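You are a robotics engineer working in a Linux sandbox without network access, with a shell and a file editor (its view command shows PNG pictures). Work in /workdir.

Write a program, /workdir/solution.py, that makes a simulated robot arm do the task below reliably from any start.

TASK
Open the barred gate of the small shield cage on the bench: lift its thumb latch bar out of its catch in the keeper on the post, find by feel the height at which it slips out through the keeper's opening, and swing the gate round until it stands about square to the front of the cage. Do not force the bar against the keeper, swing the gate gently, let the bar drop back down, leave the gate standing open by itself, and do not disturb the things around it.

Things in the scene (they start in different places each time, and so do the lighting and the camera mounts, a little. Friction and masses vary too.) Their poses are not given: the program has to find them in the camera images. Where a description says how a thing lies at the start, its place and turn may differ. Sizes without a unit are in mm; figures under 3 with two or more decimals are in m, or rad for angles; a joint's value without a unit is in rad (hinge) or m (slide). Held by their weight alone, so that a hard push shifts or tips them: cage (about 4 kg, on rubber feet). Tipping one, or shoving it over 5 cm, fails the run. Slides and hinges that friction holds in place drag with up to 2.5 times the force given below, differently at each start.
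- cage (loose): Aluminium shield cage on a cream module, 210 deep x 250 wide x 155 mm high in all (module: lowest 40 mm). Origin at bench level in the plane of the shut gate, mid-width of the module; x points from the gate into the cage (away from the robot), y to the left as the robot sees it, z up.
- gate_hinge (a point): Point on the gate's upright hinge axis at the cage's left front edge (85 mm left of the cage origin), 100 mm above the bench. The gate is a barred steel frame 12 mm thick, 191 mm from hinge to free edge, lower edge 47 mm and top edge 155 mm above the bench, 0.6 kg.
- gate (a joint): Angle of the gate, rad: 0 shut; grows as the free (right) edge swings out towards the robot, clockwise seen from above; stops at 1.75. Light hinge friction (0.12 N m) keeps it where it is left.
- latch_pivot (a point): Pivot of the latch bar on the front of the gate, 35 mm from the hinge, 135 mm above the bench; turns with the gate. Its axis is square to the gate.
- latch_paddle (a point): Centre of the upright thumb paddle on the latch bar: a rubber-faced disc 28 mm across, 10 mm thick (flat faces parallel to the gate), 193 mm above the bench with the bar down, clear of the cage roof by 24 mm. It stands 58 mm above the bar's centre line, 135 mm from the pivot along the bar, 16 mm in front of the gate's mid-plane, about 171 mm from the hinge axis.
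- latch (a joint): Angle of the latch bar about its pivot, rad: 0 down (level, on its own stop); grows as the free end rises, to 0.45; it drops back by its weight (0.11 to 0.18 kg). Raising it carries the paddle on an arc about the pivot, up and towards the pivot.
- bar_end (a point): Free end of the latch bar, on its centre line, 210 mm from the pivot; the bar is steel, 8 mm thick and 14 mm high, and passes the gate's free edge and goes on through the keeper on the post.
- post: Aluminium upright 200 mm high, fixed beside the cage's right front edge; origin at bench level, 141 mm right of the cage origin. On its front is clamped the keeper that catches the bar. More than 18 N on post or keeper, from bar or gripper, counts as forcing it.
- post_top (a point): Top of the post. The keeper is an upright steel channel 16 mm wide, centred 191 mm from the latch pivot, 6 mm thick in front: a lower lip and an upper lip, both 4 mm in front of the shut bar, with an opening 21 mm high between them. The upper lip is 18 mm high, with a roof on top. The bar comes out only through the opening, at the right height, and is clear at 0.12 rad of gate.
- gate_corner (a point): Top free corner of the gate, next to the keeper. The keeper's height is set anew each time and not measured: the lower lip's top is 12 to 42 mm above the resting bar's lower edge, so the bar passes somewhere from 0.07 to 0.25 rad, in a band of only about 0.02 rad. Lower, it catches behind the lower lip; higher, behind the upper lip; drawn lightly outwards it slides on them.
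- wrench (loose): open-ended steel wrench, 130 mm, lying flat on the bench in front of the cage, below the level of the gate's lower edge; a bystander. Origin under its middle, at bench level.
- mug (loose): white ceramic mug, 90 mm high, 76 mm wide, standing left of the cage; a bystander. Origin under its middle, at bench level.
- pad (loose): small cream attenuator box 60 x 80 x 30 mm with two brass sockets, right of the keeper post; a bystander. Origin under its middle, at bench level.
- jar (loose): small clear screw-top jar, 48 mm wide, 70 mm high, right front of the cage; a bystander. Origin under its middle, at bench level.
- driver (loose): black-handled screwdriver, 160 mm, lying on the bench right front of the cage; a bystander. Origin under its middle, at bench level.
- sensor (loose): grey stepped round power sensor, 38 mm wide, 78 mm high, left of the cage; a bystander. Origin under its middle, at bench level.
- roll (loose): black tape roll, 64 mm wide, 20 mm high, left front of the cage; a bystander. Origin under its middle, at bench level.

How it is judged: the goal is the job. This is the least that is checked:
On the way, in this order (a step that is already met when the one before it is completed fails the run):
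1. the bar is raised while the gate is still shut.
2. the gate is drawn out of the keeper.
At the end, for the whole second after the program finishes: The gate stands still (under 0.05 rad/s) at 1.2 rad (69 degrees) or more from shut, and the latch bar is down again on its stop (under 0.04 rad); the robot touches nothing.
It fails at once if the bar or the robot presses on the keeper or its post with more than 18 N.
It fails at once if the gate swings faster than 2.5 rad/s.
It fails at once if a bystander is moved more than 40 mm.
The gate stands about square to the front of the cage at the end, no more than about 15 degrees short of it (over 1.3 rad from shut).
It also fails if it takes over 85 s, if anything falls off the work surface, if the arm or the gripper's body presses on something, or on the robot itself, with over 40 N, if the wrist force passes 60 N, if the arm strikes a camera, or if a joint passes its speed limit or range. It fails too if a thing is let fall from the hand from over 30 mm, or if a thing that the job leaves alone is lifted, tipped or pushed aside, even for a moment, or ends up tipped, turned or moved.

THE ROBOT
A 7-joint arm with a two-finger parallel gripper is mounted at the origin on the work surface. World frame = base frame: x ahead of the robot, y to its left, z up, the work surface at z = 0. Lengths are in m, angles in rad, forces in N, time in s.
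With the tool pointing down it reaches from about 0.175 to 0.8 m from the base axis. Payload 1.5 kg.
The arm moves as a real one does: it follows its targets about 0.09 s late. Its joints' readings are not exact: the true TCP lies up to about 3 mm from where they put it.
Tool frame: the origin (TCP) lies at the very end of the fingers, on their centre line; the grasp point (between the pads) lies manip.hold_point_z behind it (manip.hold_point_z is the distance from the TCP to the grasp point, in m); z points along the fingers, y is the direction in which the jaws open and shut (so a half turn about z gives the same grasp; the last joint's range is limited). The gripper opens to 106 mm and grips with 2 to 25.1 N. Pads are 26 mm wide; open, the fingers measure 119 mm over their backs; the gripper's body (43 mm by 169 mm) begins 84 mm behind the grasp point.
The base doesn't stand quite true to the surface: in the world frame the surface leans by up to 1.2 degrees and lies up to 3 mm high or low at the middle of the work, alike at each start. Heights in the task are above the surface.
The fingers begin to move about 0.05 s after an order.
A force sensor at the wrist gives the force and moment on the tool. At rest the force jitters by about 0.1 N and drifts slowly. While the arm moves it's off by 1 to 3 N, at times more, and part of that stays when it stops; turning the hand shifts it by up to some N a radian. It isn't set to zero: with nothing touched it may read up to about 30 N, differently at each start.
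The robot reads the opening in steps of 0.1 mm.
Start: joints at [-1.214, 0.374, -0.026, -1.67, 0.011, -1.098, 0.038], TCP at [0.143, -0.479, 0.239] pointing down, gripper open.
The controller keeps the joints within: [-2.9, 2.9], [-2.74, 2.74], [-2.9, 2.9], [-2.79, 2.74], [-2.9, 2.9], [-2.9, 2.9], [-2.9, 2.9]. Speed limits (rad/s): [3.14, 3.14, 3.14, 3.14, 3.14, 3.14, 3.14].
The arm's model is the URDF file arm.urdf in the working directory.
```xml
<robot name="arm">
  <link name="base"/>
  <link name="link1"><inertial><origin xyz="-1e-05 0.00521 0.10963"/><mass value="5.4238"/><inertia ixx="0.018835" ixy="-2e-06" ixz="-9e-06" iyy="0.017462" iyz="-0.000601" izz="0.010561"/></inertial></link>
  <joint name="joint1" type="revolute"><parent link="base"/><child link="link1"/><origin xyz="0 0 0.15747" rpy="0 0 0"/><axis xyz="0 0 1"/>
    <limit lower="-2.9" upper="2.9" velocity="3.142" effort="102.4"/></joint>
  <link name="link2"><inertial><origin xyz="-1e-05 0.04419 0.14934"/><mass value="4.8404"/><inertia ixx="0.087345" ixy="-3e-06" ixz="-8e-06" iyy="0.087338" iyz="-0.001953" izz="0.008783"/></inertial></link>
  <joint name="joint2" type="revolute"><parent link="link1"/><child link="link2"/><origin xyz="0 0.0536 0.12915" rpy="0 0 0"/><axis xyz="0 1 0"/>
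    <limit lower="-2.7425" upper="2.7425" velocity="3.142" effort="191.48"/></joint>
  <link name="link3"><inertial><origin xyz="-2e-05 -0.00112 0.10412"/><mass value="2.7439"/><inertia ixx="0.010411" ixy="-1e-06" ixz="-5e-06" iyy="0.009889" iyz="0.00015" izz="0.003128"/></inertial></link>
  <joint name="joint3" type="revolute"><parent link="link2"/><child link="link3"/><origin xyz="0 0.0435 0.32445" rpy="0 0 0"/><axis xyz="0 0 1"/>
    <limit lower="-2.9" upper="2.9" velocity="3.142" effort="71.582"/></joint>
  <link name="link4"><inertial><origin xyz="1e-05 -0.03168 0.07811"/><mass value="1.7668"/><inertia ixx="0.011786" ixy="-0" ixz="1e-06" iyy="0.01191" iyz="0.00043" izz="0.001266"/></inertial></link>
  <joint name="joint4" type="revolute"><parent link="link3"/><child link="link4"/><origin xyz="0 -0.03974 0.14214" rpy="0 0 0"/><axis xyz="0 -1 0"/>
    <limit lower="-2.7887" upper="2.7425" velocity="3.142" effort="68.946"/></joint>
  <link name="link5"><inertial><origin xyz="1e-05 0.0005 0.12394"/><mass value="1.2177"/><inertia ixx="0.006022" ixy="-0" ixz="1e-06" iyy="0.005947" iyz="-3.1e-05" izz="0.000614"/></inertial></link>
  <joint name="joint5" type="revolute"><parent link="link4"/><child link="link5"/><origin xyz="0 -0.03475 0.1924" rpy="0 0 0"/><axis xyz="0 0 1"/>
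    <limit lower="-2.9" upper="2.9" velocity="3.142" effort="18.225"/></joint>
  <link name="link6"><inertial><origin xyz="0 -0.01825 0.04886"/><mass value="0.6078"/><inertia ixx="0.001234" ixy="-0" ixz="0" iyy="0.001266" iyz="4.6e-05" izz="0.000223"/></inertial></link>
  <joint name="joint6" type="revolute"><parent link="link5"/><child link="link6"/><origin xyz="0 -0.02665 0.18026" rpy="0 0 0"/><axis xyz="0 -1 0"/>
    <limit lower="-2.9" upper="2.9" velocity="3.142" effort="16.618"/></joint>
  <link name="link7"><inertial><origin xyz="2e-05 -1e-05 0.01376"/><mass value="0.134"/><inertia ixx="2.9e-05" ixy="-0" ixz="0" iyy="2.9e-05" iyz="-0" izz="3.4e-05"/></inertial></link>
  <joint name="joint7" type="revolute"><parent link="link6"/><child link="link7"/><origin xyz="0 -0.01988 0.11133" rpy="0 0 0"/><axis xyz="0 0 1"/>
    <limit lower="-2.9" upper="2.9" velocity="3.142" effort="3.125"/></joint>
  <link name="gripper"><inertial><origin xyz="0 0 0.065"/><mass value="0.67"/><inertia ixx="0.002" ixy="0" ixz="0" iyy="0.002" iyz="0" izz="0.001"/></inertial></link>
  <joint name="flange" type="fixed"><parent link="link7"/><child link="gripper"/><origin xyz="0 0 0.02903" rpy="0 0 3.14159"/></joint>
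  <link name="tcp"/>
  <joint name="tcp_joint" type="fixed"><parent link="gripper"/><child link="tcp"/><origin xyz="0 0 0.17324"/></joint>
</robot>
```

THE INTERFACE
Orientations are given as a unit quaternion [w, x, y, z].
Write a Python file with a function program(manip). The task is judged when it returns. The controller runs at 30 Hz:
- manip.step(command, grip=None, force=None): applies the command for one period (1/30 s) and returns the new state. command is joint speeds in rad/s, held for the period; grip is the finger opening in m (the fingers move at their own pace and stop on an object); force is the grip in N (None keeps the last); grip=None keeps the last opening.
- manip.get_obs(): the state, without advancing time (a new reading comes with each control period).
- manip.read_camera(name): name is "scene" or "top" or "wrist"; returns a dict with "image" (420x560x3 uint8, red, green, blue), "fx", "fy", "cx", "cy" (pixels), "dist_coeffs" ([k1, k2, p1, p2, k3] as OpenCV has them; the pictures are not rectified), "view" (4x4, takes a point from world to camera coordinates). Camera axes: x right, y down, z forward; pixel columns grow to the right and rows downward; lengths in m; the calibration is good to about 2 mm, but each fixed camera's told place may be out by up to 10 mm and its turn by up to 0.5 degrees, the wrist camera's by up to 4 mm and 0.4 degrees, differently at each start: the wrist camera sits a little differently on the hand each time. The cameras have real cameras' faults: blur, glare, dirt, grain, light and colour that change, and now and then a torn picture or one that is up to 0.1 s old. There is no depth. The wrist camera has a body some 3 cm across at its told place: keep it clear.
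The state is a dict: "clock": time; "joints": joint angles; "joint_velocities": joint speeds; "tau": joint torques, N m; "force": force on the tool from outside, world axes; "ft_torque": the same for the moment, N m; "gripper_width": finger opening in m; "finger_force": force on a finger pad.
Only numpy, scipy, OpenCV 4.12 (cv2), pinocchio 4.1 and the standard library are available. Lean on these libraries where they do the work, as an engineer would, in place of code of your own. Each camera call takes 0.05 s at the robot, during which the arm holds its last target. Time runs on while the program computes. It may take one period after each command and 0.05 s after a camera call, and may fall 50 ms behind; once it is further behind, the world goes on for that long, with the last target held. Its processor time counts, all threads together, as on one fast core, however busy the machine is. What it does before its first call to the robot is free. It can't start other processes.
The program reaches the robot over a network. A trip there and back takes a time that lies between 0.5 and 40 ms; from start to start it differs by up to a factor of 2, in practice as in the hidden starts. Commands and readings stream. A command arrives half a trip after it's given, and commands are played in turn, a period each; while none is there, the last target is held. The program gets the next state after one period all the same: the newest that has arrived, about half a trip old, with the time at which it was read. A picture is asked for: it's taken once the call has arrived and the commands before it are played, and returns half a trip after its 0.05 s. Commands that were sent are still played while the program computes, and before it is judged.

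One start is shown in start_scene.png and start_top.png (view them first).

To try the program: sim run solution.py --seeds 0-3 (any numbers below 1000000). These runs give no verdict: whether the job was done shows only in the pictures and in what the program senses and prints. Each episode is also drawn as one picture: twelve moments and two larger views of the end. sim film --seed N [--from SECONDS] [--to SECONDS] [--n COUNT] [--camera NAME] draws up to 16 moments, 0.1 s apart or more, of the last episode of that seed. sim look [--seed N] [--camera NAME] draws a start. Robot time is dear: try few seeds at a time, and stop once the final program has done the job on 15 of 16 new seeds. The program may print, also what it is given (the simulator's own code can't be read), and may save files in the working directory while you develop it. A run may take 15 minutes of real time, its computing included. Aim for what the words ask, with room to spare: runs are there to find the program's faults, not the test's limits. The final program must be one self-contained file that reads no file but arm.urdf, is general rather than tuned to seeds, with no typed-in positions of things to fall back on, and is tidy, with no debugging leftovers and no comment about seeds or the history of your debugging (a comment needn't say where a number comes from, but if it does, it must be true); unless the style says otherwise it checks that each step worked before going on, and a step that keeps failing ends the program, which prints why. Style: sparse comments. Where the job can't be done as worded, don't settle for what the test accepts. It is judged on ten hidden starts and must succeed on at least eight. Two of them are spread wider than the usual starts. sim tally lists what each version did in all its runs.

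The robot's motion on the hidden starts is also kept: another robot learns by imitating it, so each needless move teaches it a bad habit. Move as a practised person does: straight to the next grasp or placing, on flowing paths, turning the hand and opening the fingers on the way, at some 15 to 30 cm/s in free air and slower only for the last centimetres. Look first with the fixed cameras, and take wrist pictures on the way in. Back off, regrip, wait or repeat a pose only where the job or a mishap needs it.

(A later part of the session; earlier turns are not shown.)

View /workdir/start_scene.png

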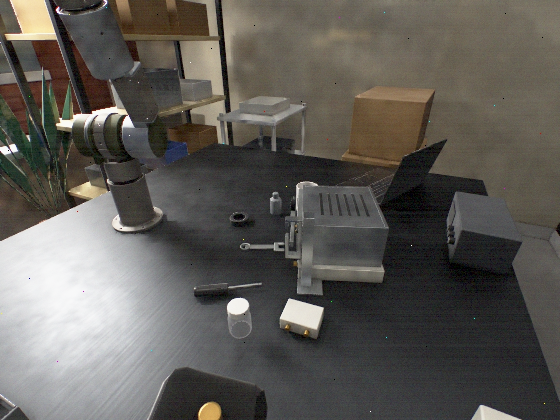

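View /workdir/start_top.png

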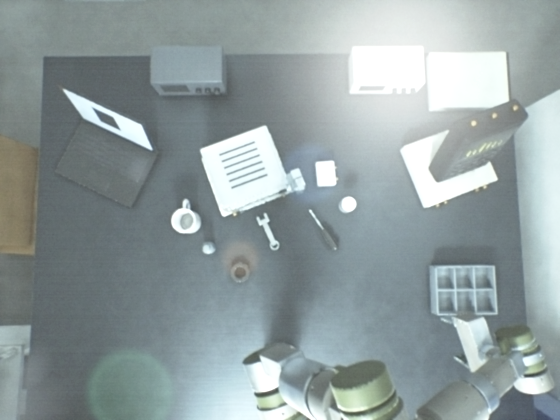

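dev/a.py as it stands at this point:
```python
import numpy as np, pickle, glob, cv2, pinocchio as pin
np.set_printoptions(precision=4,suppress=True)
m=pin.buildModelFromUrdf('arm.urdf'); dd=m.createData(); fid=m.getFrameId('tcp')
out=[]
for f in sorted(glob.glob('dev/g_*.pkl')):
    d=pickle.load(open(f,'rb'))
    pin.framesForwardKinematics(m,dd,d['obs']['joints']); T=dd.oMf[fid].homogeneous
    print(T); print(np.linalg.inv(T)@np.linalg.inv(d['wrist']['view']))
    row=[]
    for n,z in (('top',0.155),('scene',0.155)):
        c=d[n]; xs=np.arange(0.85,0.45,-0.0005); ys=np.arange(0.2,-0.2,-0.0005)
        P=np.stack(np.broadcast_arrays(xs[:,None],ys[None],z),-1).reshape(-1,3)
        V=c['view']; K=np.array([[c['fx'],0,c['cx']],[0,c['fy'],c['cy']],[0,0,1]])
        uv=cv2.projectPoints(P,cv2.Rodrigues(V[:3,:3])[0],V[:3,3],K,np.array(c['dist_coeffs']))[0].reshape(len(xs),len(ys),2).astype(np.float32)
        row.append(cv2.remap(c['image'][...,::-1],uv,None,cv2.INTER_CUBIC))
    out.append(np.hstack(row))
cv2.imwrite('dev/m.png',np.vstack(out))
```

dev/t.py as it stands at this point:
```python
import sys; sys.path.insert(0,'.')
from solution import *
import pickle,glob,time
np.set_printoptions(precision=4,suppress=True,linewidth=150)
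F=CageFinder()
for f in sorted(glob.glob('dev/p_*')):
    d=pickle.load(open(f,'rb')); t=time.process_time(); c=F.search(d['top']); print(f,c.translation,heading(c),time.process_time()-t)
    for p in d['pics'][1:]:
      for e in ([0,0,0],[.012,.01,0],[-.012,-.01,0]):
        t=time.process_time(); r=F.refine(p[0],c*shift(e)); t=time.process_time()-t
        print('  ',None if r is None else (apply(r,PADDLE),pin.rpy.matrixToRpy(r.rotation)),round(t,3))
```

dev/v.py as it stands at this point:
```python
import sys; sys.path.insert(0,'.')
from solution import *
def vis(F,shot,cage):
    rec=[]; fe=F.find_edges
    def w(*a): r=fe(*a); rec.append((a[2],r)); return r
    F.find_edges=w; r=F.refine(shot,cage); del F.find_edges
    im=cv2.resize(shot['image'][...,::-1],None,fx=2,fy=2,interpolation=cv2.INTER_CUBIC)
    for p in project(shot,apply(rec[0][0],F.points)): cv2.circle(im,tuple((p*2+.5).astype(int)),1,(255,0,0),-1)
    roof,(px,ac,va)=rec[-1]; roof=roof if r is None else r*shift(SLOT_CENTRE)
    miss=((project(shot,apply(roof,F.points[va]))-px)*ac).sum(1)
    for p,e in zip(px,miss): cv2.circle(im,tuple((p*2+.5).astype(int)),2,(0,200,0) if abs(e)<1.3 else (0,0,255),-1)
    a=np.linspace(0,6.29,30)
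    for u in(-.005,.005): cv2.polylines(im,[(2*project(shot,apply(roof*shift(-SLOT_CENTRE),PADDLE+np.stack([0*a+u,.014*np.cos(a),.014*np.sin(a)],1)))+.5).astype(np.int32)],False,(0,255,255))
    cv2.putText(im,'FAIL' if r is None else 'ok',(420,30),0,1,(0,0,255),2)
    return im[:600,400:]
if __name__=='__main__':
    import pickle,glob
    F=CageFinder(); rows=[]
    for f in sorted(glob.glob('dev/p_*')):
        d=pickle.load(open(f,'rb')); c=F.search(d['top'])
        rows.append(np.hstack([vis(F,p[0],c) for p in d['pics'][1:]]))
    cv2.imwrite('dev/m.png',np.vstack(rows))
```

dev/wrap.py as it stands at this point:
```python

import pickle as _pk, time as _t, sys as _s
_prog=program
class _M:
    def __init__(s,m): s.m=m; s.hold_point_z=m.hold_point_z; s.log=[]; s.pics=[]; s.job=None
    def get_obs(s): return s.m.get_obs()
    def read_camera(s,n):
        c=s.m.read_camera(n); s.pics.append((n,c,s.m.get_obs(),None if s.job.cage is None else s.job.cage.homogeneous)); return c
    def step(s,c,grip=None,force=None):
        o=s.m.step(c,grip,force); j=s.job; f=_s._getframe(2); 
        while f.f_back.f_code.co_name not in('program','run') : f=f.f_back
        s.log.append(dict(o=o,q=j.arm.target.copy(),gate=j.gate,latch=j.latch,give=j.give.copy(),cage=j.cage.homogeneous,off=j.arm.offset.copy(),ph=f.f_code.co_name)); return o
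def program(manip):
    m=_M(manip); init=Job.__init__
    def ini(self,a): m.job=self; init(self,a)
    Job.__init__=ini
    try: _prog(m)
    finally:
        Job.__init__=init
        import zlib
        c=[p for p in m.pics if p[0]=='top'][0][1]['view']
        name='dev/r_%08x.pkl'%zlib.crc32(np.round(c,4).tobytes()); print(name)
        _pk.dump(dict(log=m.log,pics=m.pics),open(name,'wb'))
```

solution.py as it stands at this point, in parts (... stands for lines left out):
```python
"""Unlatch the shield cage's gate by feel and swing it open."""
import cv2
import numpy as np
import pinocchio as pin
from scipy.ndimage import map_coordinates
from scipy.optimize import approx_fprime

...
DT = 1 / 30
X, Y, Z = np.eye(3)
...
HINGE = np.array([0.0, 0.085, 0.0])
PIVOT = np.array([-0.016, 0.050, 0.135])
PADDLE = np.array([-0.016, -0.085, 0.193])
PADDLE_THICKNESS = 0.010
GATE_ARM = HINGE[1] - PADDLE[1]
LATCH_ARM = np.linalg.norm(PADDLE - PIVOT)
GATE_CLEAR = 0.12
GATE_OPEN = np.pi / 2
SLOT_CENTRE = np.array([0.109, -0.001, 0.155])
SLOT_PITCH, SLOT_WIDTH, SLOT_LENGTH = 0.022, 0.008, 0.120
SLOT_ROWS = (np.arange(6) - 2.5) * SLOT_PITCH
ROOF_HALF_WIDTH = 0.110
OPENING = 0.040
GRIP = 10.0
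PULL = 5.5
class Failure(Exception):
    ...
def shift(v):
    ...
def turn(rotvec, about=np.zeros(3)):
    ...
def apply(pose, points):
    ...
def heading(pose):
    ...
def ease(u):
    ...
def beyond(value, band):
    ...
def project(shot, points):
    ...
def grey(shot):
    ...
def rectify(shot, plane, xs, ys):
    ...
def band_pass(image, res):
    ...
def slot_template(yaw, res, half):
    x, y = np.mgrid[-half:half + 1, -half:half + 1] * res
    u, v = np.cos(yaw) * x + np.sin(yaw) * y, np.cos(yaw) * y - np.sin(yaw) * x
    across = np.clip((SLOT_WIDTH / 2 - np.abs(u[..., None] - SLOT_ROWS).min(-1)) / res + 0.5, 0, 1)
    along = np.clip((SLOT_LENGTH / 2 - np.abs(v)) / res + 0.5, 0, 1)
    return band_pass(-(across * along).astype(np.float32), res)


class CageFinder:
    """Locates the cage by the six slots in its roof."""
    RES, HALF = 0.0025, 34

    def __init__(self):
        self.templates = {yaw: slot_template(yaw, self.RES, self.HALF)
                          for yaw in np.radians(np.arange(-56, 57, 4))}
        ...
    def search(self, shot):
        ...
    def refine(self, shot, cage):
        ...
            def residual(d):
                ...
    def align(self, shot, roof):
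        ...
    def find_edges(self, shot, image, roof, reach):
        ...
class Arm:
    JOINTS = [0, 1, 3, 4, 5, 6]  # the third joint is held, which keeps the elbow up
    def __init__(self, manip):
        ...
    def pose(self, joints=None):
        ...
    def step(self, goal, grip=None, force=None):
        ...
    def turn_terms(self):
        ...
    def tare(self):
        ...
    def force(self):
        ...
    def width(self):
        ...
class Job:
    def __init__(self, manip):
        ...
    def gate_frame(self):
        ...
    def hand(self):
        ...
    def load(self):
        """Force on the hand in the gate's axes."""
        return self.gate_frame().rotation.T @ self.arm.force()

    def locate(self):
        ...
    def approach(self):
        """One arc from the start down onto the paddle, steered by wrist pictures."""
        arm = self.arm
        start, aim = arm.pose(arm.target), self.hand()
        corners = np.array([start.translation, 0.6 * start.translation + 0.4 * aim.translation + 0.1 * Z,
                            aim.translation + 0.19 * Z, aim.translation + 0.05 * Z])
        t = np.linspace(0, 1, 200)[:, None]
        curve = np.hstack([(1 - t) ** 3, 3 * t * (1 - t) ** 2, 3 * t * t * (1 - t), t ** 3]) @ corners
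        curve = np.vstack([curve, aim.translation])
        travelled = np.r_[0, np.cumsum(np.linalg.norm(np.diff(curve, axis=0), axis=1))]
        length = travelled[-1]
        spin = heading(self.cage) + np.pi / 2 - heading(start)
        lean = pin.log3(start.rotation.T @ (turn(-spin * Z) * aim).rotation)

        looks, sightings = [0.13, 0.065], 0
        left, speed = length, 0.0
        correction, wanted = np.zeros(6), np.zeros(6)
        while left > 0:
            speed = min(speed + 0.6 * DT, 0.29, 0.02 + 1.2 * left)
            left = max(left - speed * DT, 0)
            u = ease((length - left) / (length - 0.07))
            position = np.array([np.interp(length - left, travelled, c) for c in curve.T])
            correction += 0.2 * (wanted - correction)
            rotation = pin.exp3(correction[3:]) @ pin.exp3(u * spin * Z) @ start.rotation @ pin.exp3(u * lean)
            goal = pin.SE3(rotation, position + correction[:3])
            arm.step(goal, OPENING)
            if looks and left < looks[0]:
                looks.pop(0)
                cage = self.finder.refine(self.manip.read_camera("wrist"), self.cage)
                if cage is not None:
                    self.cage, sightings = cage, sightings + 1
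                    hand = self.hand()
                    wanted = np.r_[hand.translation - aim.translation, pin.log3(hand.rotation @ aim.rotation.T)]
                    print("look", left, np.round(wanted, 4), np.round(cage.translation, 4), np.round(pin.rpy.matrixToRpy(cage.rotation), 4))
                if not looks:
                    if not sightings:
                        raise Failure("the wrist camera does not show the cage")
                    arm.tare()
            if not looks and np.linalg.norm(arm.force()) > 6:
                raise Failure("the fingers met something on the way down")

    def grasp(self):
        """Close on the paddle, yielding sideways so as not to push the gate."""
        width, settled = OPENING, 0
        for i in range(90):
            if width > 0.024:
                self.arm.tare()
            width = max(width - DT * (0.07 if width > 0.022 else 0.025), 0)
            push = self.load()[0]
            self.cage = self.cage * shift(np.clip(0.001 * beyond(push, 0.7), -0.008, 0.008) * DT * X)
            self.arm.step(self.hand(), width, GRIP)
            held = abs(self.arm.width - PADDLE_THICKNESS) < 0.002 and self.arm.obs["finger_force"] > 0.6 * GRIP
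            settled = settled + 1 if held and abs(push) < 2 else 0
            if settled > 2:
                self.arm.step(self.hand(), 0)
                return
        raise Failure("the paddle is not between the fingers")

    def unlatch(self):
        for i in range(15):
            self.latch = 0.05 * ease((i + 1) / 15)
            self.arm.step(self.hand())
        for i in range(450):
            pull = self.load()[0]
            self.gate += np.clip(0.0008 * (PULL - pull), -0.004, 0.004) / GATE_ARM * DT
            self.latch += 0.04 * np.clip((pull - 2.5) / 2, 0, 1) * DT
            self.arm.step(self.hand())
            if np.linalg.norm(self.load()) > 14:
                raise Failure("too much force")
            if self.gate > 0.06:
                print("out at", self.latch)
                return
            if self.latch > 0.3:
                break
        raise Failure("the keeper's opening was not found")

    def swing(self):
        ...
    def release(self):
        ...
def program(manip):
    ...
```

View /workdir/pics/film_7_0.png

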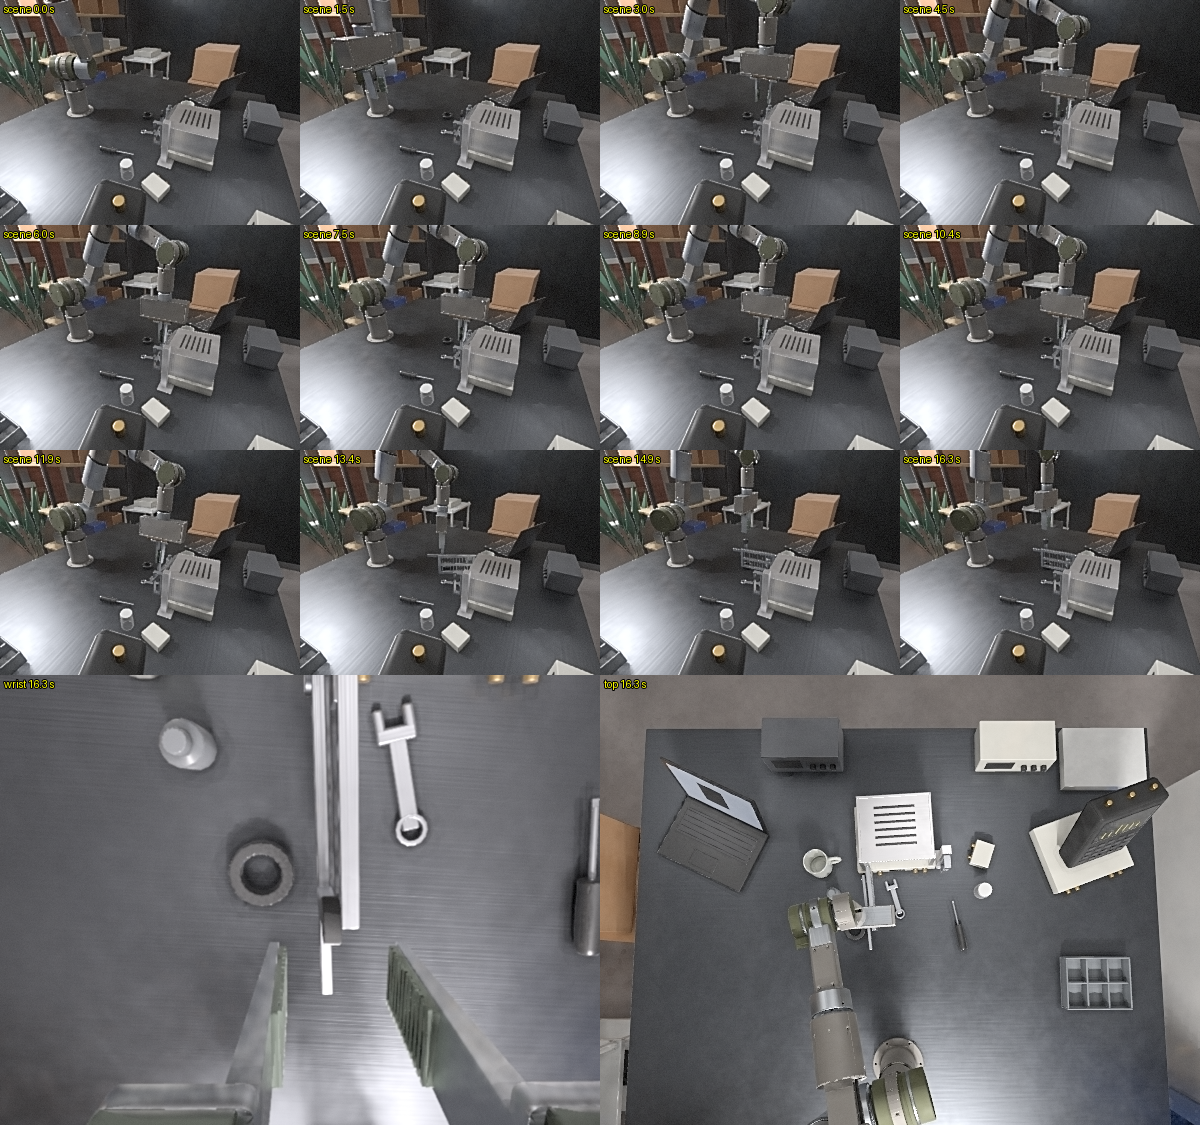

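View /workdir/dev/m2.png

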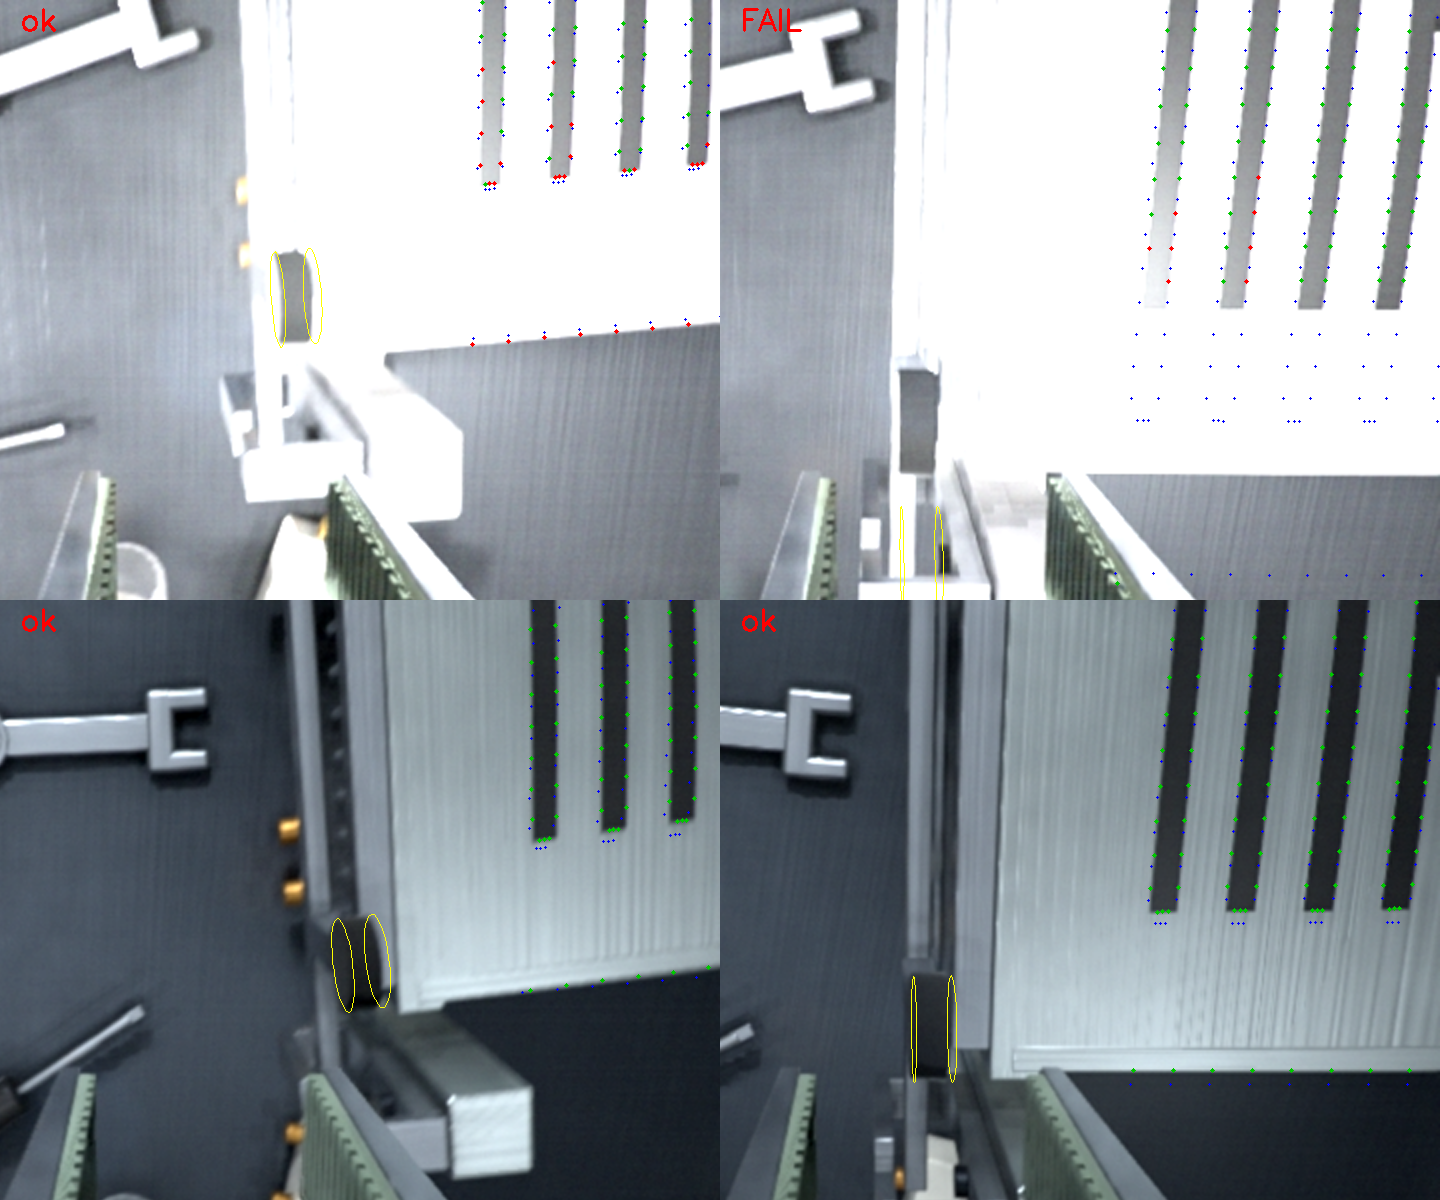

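```bash
cd /workdir; cat > solution.py <<'E'
"""Unlatch the shield cage's gate by feel and swing it open."""
import cv2
import numpy as np
import pinocchio as pin
from scipy.ndimage import map_coordinates
from scipy.optimize import approx_fprime

cv2.setNumThreads(1)
DT = 1 / 30
X, Y, Z = np.eye(3)

# Cage geometry, in the cage's frame.
HINGE = np.array([0.0, 0.085, 0.0])
PIVOT = np.array([-0.016, 0.050, 0.135])
PADDLE = np.array([-0.016, -0.085, 0.193])
PADDLE_THICKNESS = 0.010
GATE_ARM = HINGE[1] - PADDLE[1]
LATCH_ARM = np.linalg.norm(PADDLE - PIVOT)
SLOT_CENTRE = np.array([0.110, -0.001, 0.155])
SLOT_PITCH, SLOT_WIDTH, SLOT_LENGTH = 0.022, 0.008, 0.120
SLOT_ROWS = (np.arange(6) - 2.5) * SLOT_PITCH
ROOF_HALF_WIDTH = 0.110

LATCH_LOW, LATCH_HIGH, LATCH_RELEASE = 0.07, 0.29, 0.02
GATE_IN_OPENING, GATE_CLEAR, GATE_OPEN = 0.042, 0.12, np.pi / 2
JAWS_WIDE, JAWS_NEAR = 0.044, 0.026
GRIP, PULL, FORCE_LIMIT = 10.0, 6.0, 14.0


class Failure(Exception):
    pass


def shift(v):
    return pin.SE3(np.eye(3), np.asarray(v, float))


def turn(rotvec, about=np.zeros(3)):
    rotation = pin.exp3(np.asarray(rotvec, float))
    return pin.SE3(rotation, about - rotation @ about)


def apply(pose, points):
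    return points @ pose.rotation.T + pose.translation


def heading(pose):
    return np.arctan2(pose.rotation[1, 0], pose.rotation[0, 0])


def ease(u):
    u = np.clip(u, 0, 1)
    return u * u * (3 - 2 * u)


def beyond(value, band):
    return value - np.clip(value, -band, band)


def band_pass(image, res):
    """Keep detail of about a slot's width; unseen (NaN) parts become zero."""
    seen = np.isfinite(image).astype(np.float32)
    fine, coarse = (cv2.GaussianBlur(np.nan_to_num(image), (0, 0), size / res)
                    / (cv2.GaussianBlur(seen, (0, 0), size / res) + 1e-6) for size in (0.002, 0.0075))
    return (fine - coarse) * seen


def seen_mean(image, axis):
    return np.nansum(image, axis) / np.maximum(np.isfinite(image).sum(axis), 1)


class Picture:
    """An undistorted grey picture, NaN where the camera saw nothing."""

    def __init__(self, shot):
        lens = np.array([[shot["fx"], 0, shot["cx"]], [0, shot["fy"], shot["cy"]], [0, 0, 1]])
        grey = cv2.cvtColor(shot["image"], cv2.COLOR_RGB2GRAY).astype(np.float32)
        maps = cv2.initUndistortRectifyMap(lens, np.asarray(shot["dist_coeffs"], float), None, lens,
                                           grey.shape[::-1], cv2.CV_32FC1)
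        self.image = cv2.remap(cv2.GaussianBlur(grey, (0, 0), 0.6), *maps, cv2.INTER_LINEAR, borderValue=np.nan)
        self.matrix = lens @ np.asarray(shot["view"])[:3]

    def project(self, points):
        p = points @ self.matrix[:, :3].T + self.matrix[:, 3]
        return p[..., :2] / p[..., 2:]

    def rectify(self, plane, xs, ys):
        """Resample on an even grid in a plane: rows along its x, columns along its y."""
        grid = np.array([[0, xs[1] - xs[0], xs[0]], [ys[1] - ys[0], 0, ys[0]], [0, 0, 0], [0, 0, 1]])
        return cv2.warpPerspective(self.image, self.matrix @ plane.homogeneous @ grid, (len(ys), len(xs)),
                                   flags=cv2.INTER_LINEAR | cv2.WARP_INVERSE_MAP, borderValue=np.nan)


class CageFinder:
    """Locates the cage by the six slots in its roof."""
    RES, HALF = 0.0025, 34

    def __init__(self):
        self.templates = {degrees: self.template(np.radians(degrees)) for degrees in range(-54, 55, 3)}
        edges = [(x, -ROOF_HALF_WIDTH, 0, 1) for x in np.linspace(-0.06, 0.07, 12)]
        for side in (-1, 1):
            for row in SLOT_ROWS:
                edges += [(row + side * SLOT_WIDTH / 2, y, side, 0) for y in np.linspace(-0.053, 0.053, 12)]
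                edges += [(row + x, side * SLOT_LENGTH / 2, 0, side) for x in (-0.0015, 0, 0.0015)]
        edges = np.array(edges)
        self.points = np.pad(edges[:, :2], ((0, 0), (0, 1)))
        self.normals = np.pad(edges[:, 2:], ((0, 0), (0, 1)))  # from dark to bright

    def template(self, yaw):
        x, y = np.mgrid[-self.HALF:self.HALF + 1, -self.HALF:self.HALF + 1] * self.RES
        u, v = np.cos(yaw) * x + np.sin(yaw) * y, np.cos(yaw) * y - np.sin(yaw) * x
        across = np.clip((SLOT_WIDTH / 2 - np.abs(u[..., None] - SLOT_ROWS).min(-1)) / self.RES + 0.5, 0, 1)
        along = np.clip((SLOT_LENGTH / 2 - np.abs(v)) / self.RES + 0.5, 0, 1)
        return band_pass(-(across * along).astype(np.float32), self.RES)

    def search(self, picture):
        """Rough pose from a fixed camera's picture of the bench, or None."""
        xs, ys = np.arange(0.3, 1.05, self.RES), np.arange(-0.45, 0.45, self.RES)
        image = band_pass(picture.rectify(shift(SLOT_CENTRE * Z), xs, ys), self.RES)
        found = []
        for degrees, template in self.templates.items():
            _, score, _, (j, i) = cv2.minMaxLoc(cv2.matchTemplate(image, template, cv2.TM_CCOEFF_NORMED))
            found.append((score, xs[i + self.HALF], ys[j + self.HALF], np.radians(degrees)))
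        score, x, y, yaw = max(found)
        if score < 0.65:
            return None
        return shift([x, y, SLOT_CENTRE[2]]) * turn(yaw * Z) * shift(-SLOT_CENTRE)

    def refine(self, picture, cage):
        """Exact pose from a wrist picture and a rough pose, or None."""
        roof = self.align(picture, cage * shift(SLOT_CENTRE))
        for reach in (0.005, 0.003, 0.002):
            pixels, across, valid = self.find_edges(picture, roof, reach)
            if valid.sum() < 40:
                return None

            def residual(d):
                pose = roof * shift(d[:3]) * turn(d[3:6])
                # d[6] is how far glare spreads the bright side of every edge.
                points = apply(pose, self.points[valid] + d[6] * self.normals[valid])
                return np.r_[((picture.project(points) - pixels) * across).sum(1), pose.rotation[:2, 2] / 0.01]

            initial, jacobian = residual(np.zeros(7)), approx_fprime(np.zeros(7), residual, 1e-6)
            weight = np.ones_like(initial)
            for _ in range(5):
                d = np.linalg.lstsq(jacobian * weight[:, None], -initial * weight, rcond=None)[0]
                miss = (initial + jacobian @ d)[:-2]
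                weight[:-2] = 1 / np.hypot(1, miss / 0.5)
            roof = roof * shift(d[:3]) * turn(d[3:6])
        good = np.abs(miss) < 1.2
        ends = good & (self.normals[valid, 1] != 0)
        if good.mean() < 0.8 or ends.sum() < 6 or roof.rotation[2, 2] < np.cos(0.04):
            return None
        return roof * shift(-SLOT_CENTRE)

    def align(self, picture, roof):
        margin = 16
        axis = np.arange(-self.HALF - margin, self.HALF + margin + 1) * self.RES
        image = band_pass(picture.rectify(roof, axis, axis), self.RES)
        row = cv2.minMaxLoc(cv2.matchTemplate(image, self.templates[0], cv2.TM_CCORR))[3][1]
        roof = roof * shift((row - margin) * self.RES * X)

        offsets = np.arange(-margin, margin + 1) * self.RES
        ends, side = (seen_mean(np.gradient(picture.rectify(roof, SLOT_ROWS, offsets - y), axis=1), 0)
                      for y in (SLOT_LENGTH / 2, ROOF_HALF_WIDTH))
        roof = roof * shift(offsets[np.argmax(side.clip(0) - ends.clip(None, 0))] * Y)

        # The slots repeat: the front one is the one with plain roof before it.
        rows = SLOT_ROWS[0] + np.arange(-2.5, 2, 0.5) * SLOT_PITCH
        profile = seen_mean(picture.rectify(roof, rows, np.linspace(-0.052, 0.01, 20)), 1)
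        darkness = np.minimum(profile[:-2:2], profile[2::2]) - profile[1::2]
        front = np.argmax(np.diff(darkness.clip(0, 0.3 * abs(darkness.max())))) - 1
        roof = roof * shift(front * SLOT_PITCH * X)

        # Where glare hides the front slot, the dark paddle would seem to lie on the bright roof.
        spot = np.linspace(-0.002, 0.002, 3)
        if picture.rectify(roof * shift(PADDLE - SLOT_CENTRE), spot, spot).mean() > 0.9 * profile.max():
            roof = roof * shift(-SLOT_PITCH * X)
        return roof

    def find_edges(self, picture, roof, reach):
        steps = np.linspace(-reach, reach, 21)
        lines = picture.project(apply(roof, self.points[:, None] + steps[:, None] * self.normals[:, None]))
        levels = map_coordinates(picture.image, [lines[..., 1], lines[..., 0]], order=1, cval=np.nan)
        valid = np.isfinite(levels).all(1) & (levels[:, -1] - levels[:, 0] > 12)
        slope = np.gradient(levels[valid], axis=1)
        weight = (slope - 0.5 * slope.max(1, keepdims=True)).clip(0) + 1e-9
        pixels = (lines[valid] * weight[..., None]).sum(1) / weight.sum(1, keepdims=True)
        points, tangent = self.points[valid], 0.001 * np.cross(self.normals[valid], Z)
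        along = picture.project(apply(roof, points + tangent)) - picture.project(apply(roof, points))
        across = along[:, ::-1] * [-1, 1] / np.linalg.norm(along, axis=1, keepdims=True)
        return pixels, across, valid


class Arm:
    JOINTS = [0, 1, 3, 4, 5, 6]  # the third joint is held, which keeps the elbow up

    def __init__(self, manip):
        self.manip = manip
        self.model = pin.buildModelFromUrdf("arm.urdf")
        self.data = self.model.createData()
        self.tcp = self.model.getFrameId("tcp")
        self.obs = manip.get_obs()
        self.target = np.array(self.obs["joints"])
        self.free_readings = []
        self.offset = np.zeros((3, 3))

    def pose(self, joints):
        pin.framesForwardKinematics(self.model, self.data, joints)
        return self.data.oMf[self.tcp].copy()

    def step(self, goal, grip=None, force=None):
        q = self.target.copy()
        for _ in range(3):
            error = pin.log6(self.pose(q).actInv(goal)).vector
            jacobian = pin.computeFrameJacobian(self.model, self.data, q, self.tcp)[:, self.JOINTS]
            q[self.JOINTS] += np.linalg.solve(jacobian.T @ jacobian + 1e-4 * np.eye(6), jacobian.T @ error)
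        if np.any(np.abs(q) > self.model.upperPositionLimit - 0.03):
            raise Failure("the path is outside the arm's joint range")
        speed = (q - self.target) / DT
        speed /= max(1, np.abs(speed).max() / 2.4)
        self.target = self.target + speed * DT
        self.obs = self.manip.step(speed, grip, force)

    def turn_terms(self):
        return np.r_[1, self.pose(self.obs["joints"]).rotation[:2, 0]]

    def note_free(self):
        self.free_readings.append((self.turn_terms(), self.obs["force"]))

    def tare(self):
        """Fit the force sensor's offset to the hand's turn, from readings taken in free air."""
        terms, forces = map(np.array, zip(*self.free_readings))
        self.offset = np.linalg.lstsq(terms, forces, rcond=1e-2)[0]
        self.offset[0] += (forces - terms @ self.offset)[-5:].mean(0)

    def force(self):
        return self.obs["force"] - self.turn_terms() @ self.offset

    def holds_paddle(self):
        return abs(self.obs["gripper_width"] - PADDLE_THICKNESS) < 0.003 and self.obs["finger_force"] > 0.5 * GRIP


class Job:
    def __init__(self, manip):
        self.manip = manip
        self.finder = CageFinder()
        self.arm = Arm(manip)
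        self.hold = shift(PADDLE - (manip.hold_point_z + 0.003) * Z) * turn(np.pi / 2 * Z) * turn(np.pi * X)
        self.cage = None
        self.gate = self.latch = 0.0
        self.give = np.zeros(3)

    def gate_frame(self):
        return self.cage * turn(-self.gate * Z, HINGE)

    def hand(self):
        """The hand's pose on the paddle at the present gate and latch angles."""
        return self.gate_frame() * shift(self.give) * turn(-self.latch * X, PIVOT) * self.hold

    def load(self):
        """Force on the hand in the gate's axes."""
        return self.gate_frame().rotation.T @ self.arm.force()

    def carry(self):
        self.arm.step(self.hand())
        if not self.arm.holds_paddle():
            raise Failure("the paddle slipped out of the fingers")
        if np.linalg.norm(self.load()) > FORCE_LIMIT:
            raise Failure(f"the gate jammed at {self.gate:.2f} rad with the bar at {self.latch:.2f} rad")

    def rise(self, height):
        start, steps = self.arm.pose(self.arm.target), int((0.3 + height / 0.18) / DT)
        for i in range(steps):
            self.arm.step(shift(height * ease((i + 1) / steps) * Z) * start)

    def open_jaws(self):
        for _ in range(30):
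            self.arm.step(self.arm.pose(self.arm.target), JAWS_WIDE)
            if self.arm.obs["gripper_width"] > JAWS_NEAR:
                return
        raise Failure("the fingers did not open")

    def locate(self):
        for camera in ("top", "scene") * 3:
            self.cage = self.finder.search(Picture(self.manip.read_camera(camera)))
            if self.cage is not None:
                return
        raise Failure("the fixed cameras do not show the cage")

    def look(self):
        """Update the cage's pose from the wrist camera; returns how far the paddle moved, or None."""
        cage = self.finder.refine(Picture(self.manip.read_camera("wrist")), self.cage)
        if cage is None:
            return None
        before, self.cage = self.cage, cage
        return np.linalg.norm(apply(cage, PADDLE) - apply(before, PADDLE))

    def approach(self):
        """One arc down onto the paddle, steered by wrist pictures; returns what went wrong, if anything."""
        arm = self.arm
        start, aim = arm.pose(arm.target), self.hand()
        a, b = start.translation, aim.translation
        arch = min(np.linalg.norm((b - a)[:2]) / 0.4, 1) * 0.1 * Z
        corners = np.array([a, 0.6 * a + 0.4 * b + arch, b + 0.09 * Z + arch, b + 0.05 * Z])
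        t = np.linspace(0, 1, 200)[:, None]
        curve = np.hstack([(1 - t) ** 3, 3 * t * (1 - t) ** 2, 3 * t * t * (1 - t), t ** 3]) @ corners
        curve = np.vstack([curve, b])
        travelled = np.r_[0, np.cumsum(np.linalg.norm(np.diff(curve, axis=0), axis=1))]
        length = travelled[-1]
        spin = heading(self.cage) + np.pi / 2 - heading(start)
        lean = pin.log3(start.rotation.T @ (turn(-spin * Z) * aim).rotation)

        looks, spare_looks, sighted = [0.13, 0.07], 3, False
        left, speed = length, 0.0
        wanted, halfway, correction = np.zeros((3, 6))
        while left > 0:
            speed = min(speed + 0.6 * DT, 0.29, max(0.015 + 1.2 * left, 0.055), np.sqrt(0.5 * left))
            left = max(left - speed * DT, 0)
            halfway += 0.3 * (wanted - halfway)
            correction += 0.3 * (halfway - correction)
            position = np.array([np.interp(length - left, travelled, c) for c in curve.T]) + correction[:3]
            u = ease((length - left) / (length - 0.07))
            rotation = pin.exp3(correction[3:]) @ pin.exp3(u * spin * Z) @ start.rotation @ pin.exp3(u * lean)
            arm.step(pin.SE3(rotation, position), np.interp(left, [0, 0.014], [JAWS_NEAR, JAWS_WIDE]), GRIP)
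            if not looks and np.linalg.norm(arm.force()) > 6:
                return "the fingers met something on the way down"
            arm.note_free()
            if looks and left < looks[0]:
                looks.pop(0)
                moved = self.look()
                sighted = sighted or moved is not None
                hand = self.hand()
                wanted = np.r_[hand.translation - b, pin.log3(hand.rotation @ aim.rotation.T)]
                # A picture may be old or torn: slow down and look again unless two agree.
                if not looks and spare_looks and (moved is None or moved > 0.007):
                    looks, spare_looks, speed = [left - 0.002], spare_looks - 1, 0.0
                if not looks and not sighted:
                    return "the wrist camera does not show the cage"
                arm.tare()
        return None

    def grasp(self):
        """Close on the paddle, yielding sideways so as not to push the gate; returns what went wrong."""
        arm, width, settled = self.arm, JAWS_NEAR, 0
        for _ in range(90):
            if arm.obs["gripper_width"] > JAWS_NEAR - 0.002 and np.linalg.norm(arm.force()) < 2:
                arm.note_free()
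                arm.tare()
            width = max(width - 0.035 * DT, 0)
            push = self.load()[0]
            self.cage = self.cage * shift(np.clip(0.0016 * beyond(push, 0.5), -0.01, 0.01) * DT * X)
            arm.step(self.hand(), 0 if arm.holds_paddle() else width)
            settled = settled + 1 if arm.holds_paddle() and abs(push) < 2.5 else 0
            if settled > 2:
                return None
        return "the paddle is not between the fingers"

    def take_paddle(self):
        for _ in range(3):
            trouble = self.approach() or self.grasp()
            if trouble is None:
                return
            print("Backing off:", trouble)
            self.open_jaws()
            self.rise(self.hand().translation[2] + 0.15 - self.arm.pose(self.arm.target).translation[2])
        raise Failure(trouble)

    def unlatch(self):
        """Slide the bar along the keeper's lips under a light pull until it slips through the opening."""
        for i in range(16):
            self.latch = LATCH_LOW * ease((i + 1) / 16)
            self.carry()
        direction, turns, pull = 1, 0, 0.0
        for _ in range(int(35 / DT)):
            load = self.load()
            pull += 0.6 * (load[0] - pull)
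            if self.gate > GATE_IN_OPENING and (pull < PULL - 2 or self.gate > 2 * GATE_IN_OPENING):
                return
            # The bar travels only while a lip holds it back, and yields if it meets an edge.
            held_back = np.clip((pull - (PULL - 2.8)) / 1.8, 0, 1)
            self.latch += (direction * 0.05 * held_back + 0.001 * beyond(load[2] + 1, 3.5) / LATCH_ARM) * DT
            self.gate += np.clip(0.0013 * (PULL - pull), -0.006, 0.006) / GATE_ARM * DT
            at_end = self.latch > LATCH_HIGH or load[2] < -8 if direction > 0 else self.latch < LATCH_LOW - 0.03
            if at_end and held_back == 1:
                direction, turns = -direction, turns + 1
                if turns > 2:
                    break
            self.carry()
        raise Failure("the keeper's opening was not found")

    def swing(self):
        """Draw the bar clear, swing the gate square and lower the bar on the way."""
        top, speed = self.latch, 0.03
        while self.gate < GATE_OPEN:
            limit = 0.2 if self.gate < GATE_CLEAR else 0.95
            speed = min(speed + 1.5 * DT, limit, np.sqrt(2 * 1.2 * (GATE_OPEN - self.gate)))
            self.gate = min(self.gate + speed * DT, GATE_OPEN)
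            self.latch = top + (LATCH_RELEASE - top) * ease((self.gate - 0.3) / (GATE_OPEN - 0.4))
            self.give[1:] += 0.0015 * beyond(self.load()[1:] + [0, 1], 1.5) * DT
            self.carry()
        for _ in range(3):
            self.carry()

    def let_go(self):
        self.open_jaws()
        self.rise(0.07)
        if self.arm.obs["finger_force"] > 1 or np.linalg.norm(self.load()) > 6:
            raise Failure("the hand is still touching something")


def program(manip):
    job = Job(manip)
    try:
        job.locate()
        job.take_paddle()
        job.unlatch()
        opening = job.latch
        job.swing()
        job.let_go()
        print(f"The bar came out at {opening:.2f} rad; the gate was let go at {job.gate:.2f} rad.")
    except Failure as failure:
        print("Stopped:", failure)
E
sed -i "s/while f.f_back.f_code.co_name not in('program','run')/while f.f_back.f_code.co_name not in('program','take_paddle')/" dev/wrap.py
python3 - <<'E'
s=open('/workdir/dev/v.py').read()
s=s.replace("    rec=[]","    shot=Picture(shot); project=lambda s,p:s.project(p); rec=[]").replace("rec.append((a[2],r))","rec.append((a[1],r))").replace("cv2.resize(shot['image'][...,::-1],","cv2.resize(cv2.cvtColor(np.nan_to_num(shot.image).astype(np.uint8),cv2.COLOR_GRAY2BGR),")
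open('/workdir/dev/v.py','w').write(s)
E
cat > dev/t.py <<'E'
import sys; sys.path.insert(0,'.')
from solution import *
import pickle,glob,time
np.set_printoptions(precision=4,suppress=True,linewidth=150)
F=CageFinder(); rng=np.random.default_rng(0)
def test(shot,c):
    t=time.process_time(); P=Picture(shot); r=F.refine(P,c); t=time.process_time()-t
    if r is None: print('   None'); return
    bad=[0,0]
    for i in range(20):
        e=F.refine(P,shift(np.r_[rng.uniform(-.028,.028,2),-r.translation[2]])*r*turn(rng.uniform(-.04,.04)*Z,SLOT_CENTRE))
        if e is None: bad[0]+=1
        elif np.linalg.norm(apply(e,PADDLE)-apply(r,PADDLE))>.002: bad[1]+=1
    print('  ',apply(r,PADDLE),pin.rpy.matrixToRpy(r.rotation),round(t,3),'none/wrong',bad)
for f in sorted(glob.glob('dev/p_*')):
    d=pickle.load(open(f,'rb')); c=F.search(Picture(d['top'])); print(f,apply(c,PADDLE),heading(c))
    for p in d['pics'][1:]: test(p[0],c)
for f in sys.argv[1:] or sorted(glob.glob('dev/r_*')):
    print(f)
    for n,c,o,cage in pickle.load(open(f,'rb'))['pics']:
        if n=='wrist': test(c,pin.SE3(cage))
E
OMP_NUM_THREADS=1 python3 dev/t.py
```

```bash
cd /workdir; for s in $(seq 10 39); do sim look --seed $s --camera top; done | awk '{print $2}' > dev/looks.txt; cat > dev/l.py <<'E'
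import sys; sys.path.insert(0,'.')
from solution import *; import pickle,glob
top=pickle.load(open(glob.glob('dev/p_*')[0],'rb'))['top']; F=CageFinder(); ims=[]
for k,f in enumerate(open('dev/looks.txt').read().split()):
    im=cv2.imread(f); P=Picture(dict(top,image=im[...,::-1].copy())); c=F.search(P)
    sc=0 if c is None else cv2.matchTemplate(band_pass(P.rectify(c*shift(SLOT_CENTRE),np.arange(-35,36)*.0025,np.arange(-35,36)*.0025),.0025),F.templates[0],cv2.TM_CCOEFF_NORMED).max()
    print(k+10,None if c is None else (apply(c,PADDLE).round(3),round(np.degrees(heading(c))),round(sc,2)))
    if c is not None: cv2.circle(im,tuple(P.project(apply(c,PADDLE)).round().astype(int)),4,(0,0,255))
    ims.append(im[60:290,130:430])
cv2.imwrite('dev/m.png',np.vstack([np.hstack(ims[i:i+6]) for i in range(0,30,6)]))
E
python3 dev/l.py
```

View /workdir/dev/m.png

```text
dev/p_0.728_0.008.pkl [ 0.6061 -0.083   0.193 ] 0.05235987755982989
   [ 0.6002 -0.0914  0.1958] [ 0.002  -0.0041  0.0627] 0.04 none/wrong [0, 0]
   [ 0.6013 -0.0915  0.1959] [ 0.0059 -0.0068  0.0646] 0.043 none/wrong [0, 0]
   [ 0.6018 -0.0916  0.1957] [ 0.0062 -0.0063  0.0668] 0.045 none/wrong [0, 3]
dev/p_0.735_-0.010.pkl [ 0.6009 -0.0804  0.193 ] -0.10471975511965978
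   [ 0.5891 -0.0836  0.1966] [ 0.0018 -0.0044 -0.1297] 0.044 none/wrong [0, 0]
   [ 0.59   -0.0836  0.1961] [ 0.0051 -0.0069 -0.1269] 0.042 none/wrong [0, 0]
   [ 0.5901 -0.0836  0.1958] [ 0.0052 -0.0068 -0.126 ] 0.041 none/wrong [0, 1]
dev/p_0.748_0.038.pkl [ 0.6362 -0.0652  0.193 ] 0.15707963267948966
   [ 0.6442 -0.0875  0.1965] [ 0.0025 -0.0053  0.1747] 0.035 none/wrong [0, 1]
   [ 0.5812 -0.1003  0.193 ] [ 0.0011 -0.0121  0.1764] 0.036 none/wrong [0, 16]
   [ 0.6454 -0.0882  0.1962] [ 0.0045 -0.0073  0.1777] 0.034 none/wrong [0, 3]
dev/r_5e88fb24.pkl
   [ 0.6006 -0.0888  0.1995] [-0.0023  0.0055  0.0641] 0.052 none/wrong [0, 6]
   [ 0.6012 -0.0911  0.1965] [-0.0026 -0.0036  0.0662] 0.042 none/wrong [0, 3]
dev/r_761d98f4.pkl
   [ 0.6437 -0.0855  0.2009] [-0.0018  0.0041  0.1699] 0.039 none/wrong [0, 4]
   [ 0.645  -0.0878  0.1971] [ 0.0002 -0.0036  0.1755] 0.042 none/wrong [0, 2]
```

```text
10 (array([ 0.561, -0.174,  0.193]), -33, np.float32(0.92))
11 (array([ 0.495, -0.028,  0.193]), -21, np.float32(0.83))
12 (array([0.527, 0.052, 0.193]), -9, np.float32(0.95))
13 (array([0.591, 0.027, 0.193]), 9, np.float32(0.95))
14 (array([ 0.654, -0.024,  0.193]), 0, np.float32(0.88))
15 (array([ 0.541, -0.067,  0.193]), -33, np.float32(0.95))
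16 (array([ 0.539, -0.04 ,  0.193]), 9, np.float32(0.91))
17 (array([ 0.522, -0.17 ,  0.193]), -27, np.float32(0.97))
18 None
19 (array([ 0.596, -0.08 ,  0.193]), -24, np.float32(0.95))
20 (array([0.562, 0.014, 0.193]), -9, np.float32(0.94))
21 (array([ 0.586, -0.084,  0.193]), -33, np.float32(0.97))
22 (array([ 0.577, -0.108,  0.193]), 12, np.float32(0.96))
23 (array([ 0.577, -0.111,  0.193]), -21, np.float32(0.96))
24 (array([ 0.532, -0.016,  0.193]), -9, np.float32(0.95))
25 (array([ 0.527, -0.198,  0.193]), -9, np.float32(0.95))
26 (array([ 0.666, -0.125,  0.193]), -6, np.float32(0.95))
27 (array([ 0.579, -0.196,  0.193]), -18, np.float32(0.95))
28 (array([0.581, 0.002, 0.193]), 9, np.float32(0.94))
29 (array([ 0.482, -0.006,  0.193]), -12, np.float32(0.96))
30 (array([ 0.53 , -0.156,  0.193]), -21, np.float32(0.97))
31 (array([ 0.6  , -0.13 ,  0.193]), -27, np.float32(0.89))
32 (array([0.61 , 0.026, 0.193]), 15, np.float32(0.92))
33 (array([ 0.676, -0.03 ,  0.193]), 3, np.float32(0.89))
34 (array([0.567, 0.009, 0.193]), -12, np.float32(0.95))
35 (array([ 0.527, -0.178,  0.193]), -9, np.float32(0.93))
36 (array([ 0.56 , -0.078,  0.193]), -21, np.float32(0.97))
37 (array([ 0.635, -0.036,  0.193]), 21, np.float32(0.96))
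38 (array([ 0.675, -0.009,  0.193]), 15, np.float32(0.95))
39 (array([0.576, 0.069, 0.193]), 18, np.float32(0.93))
```

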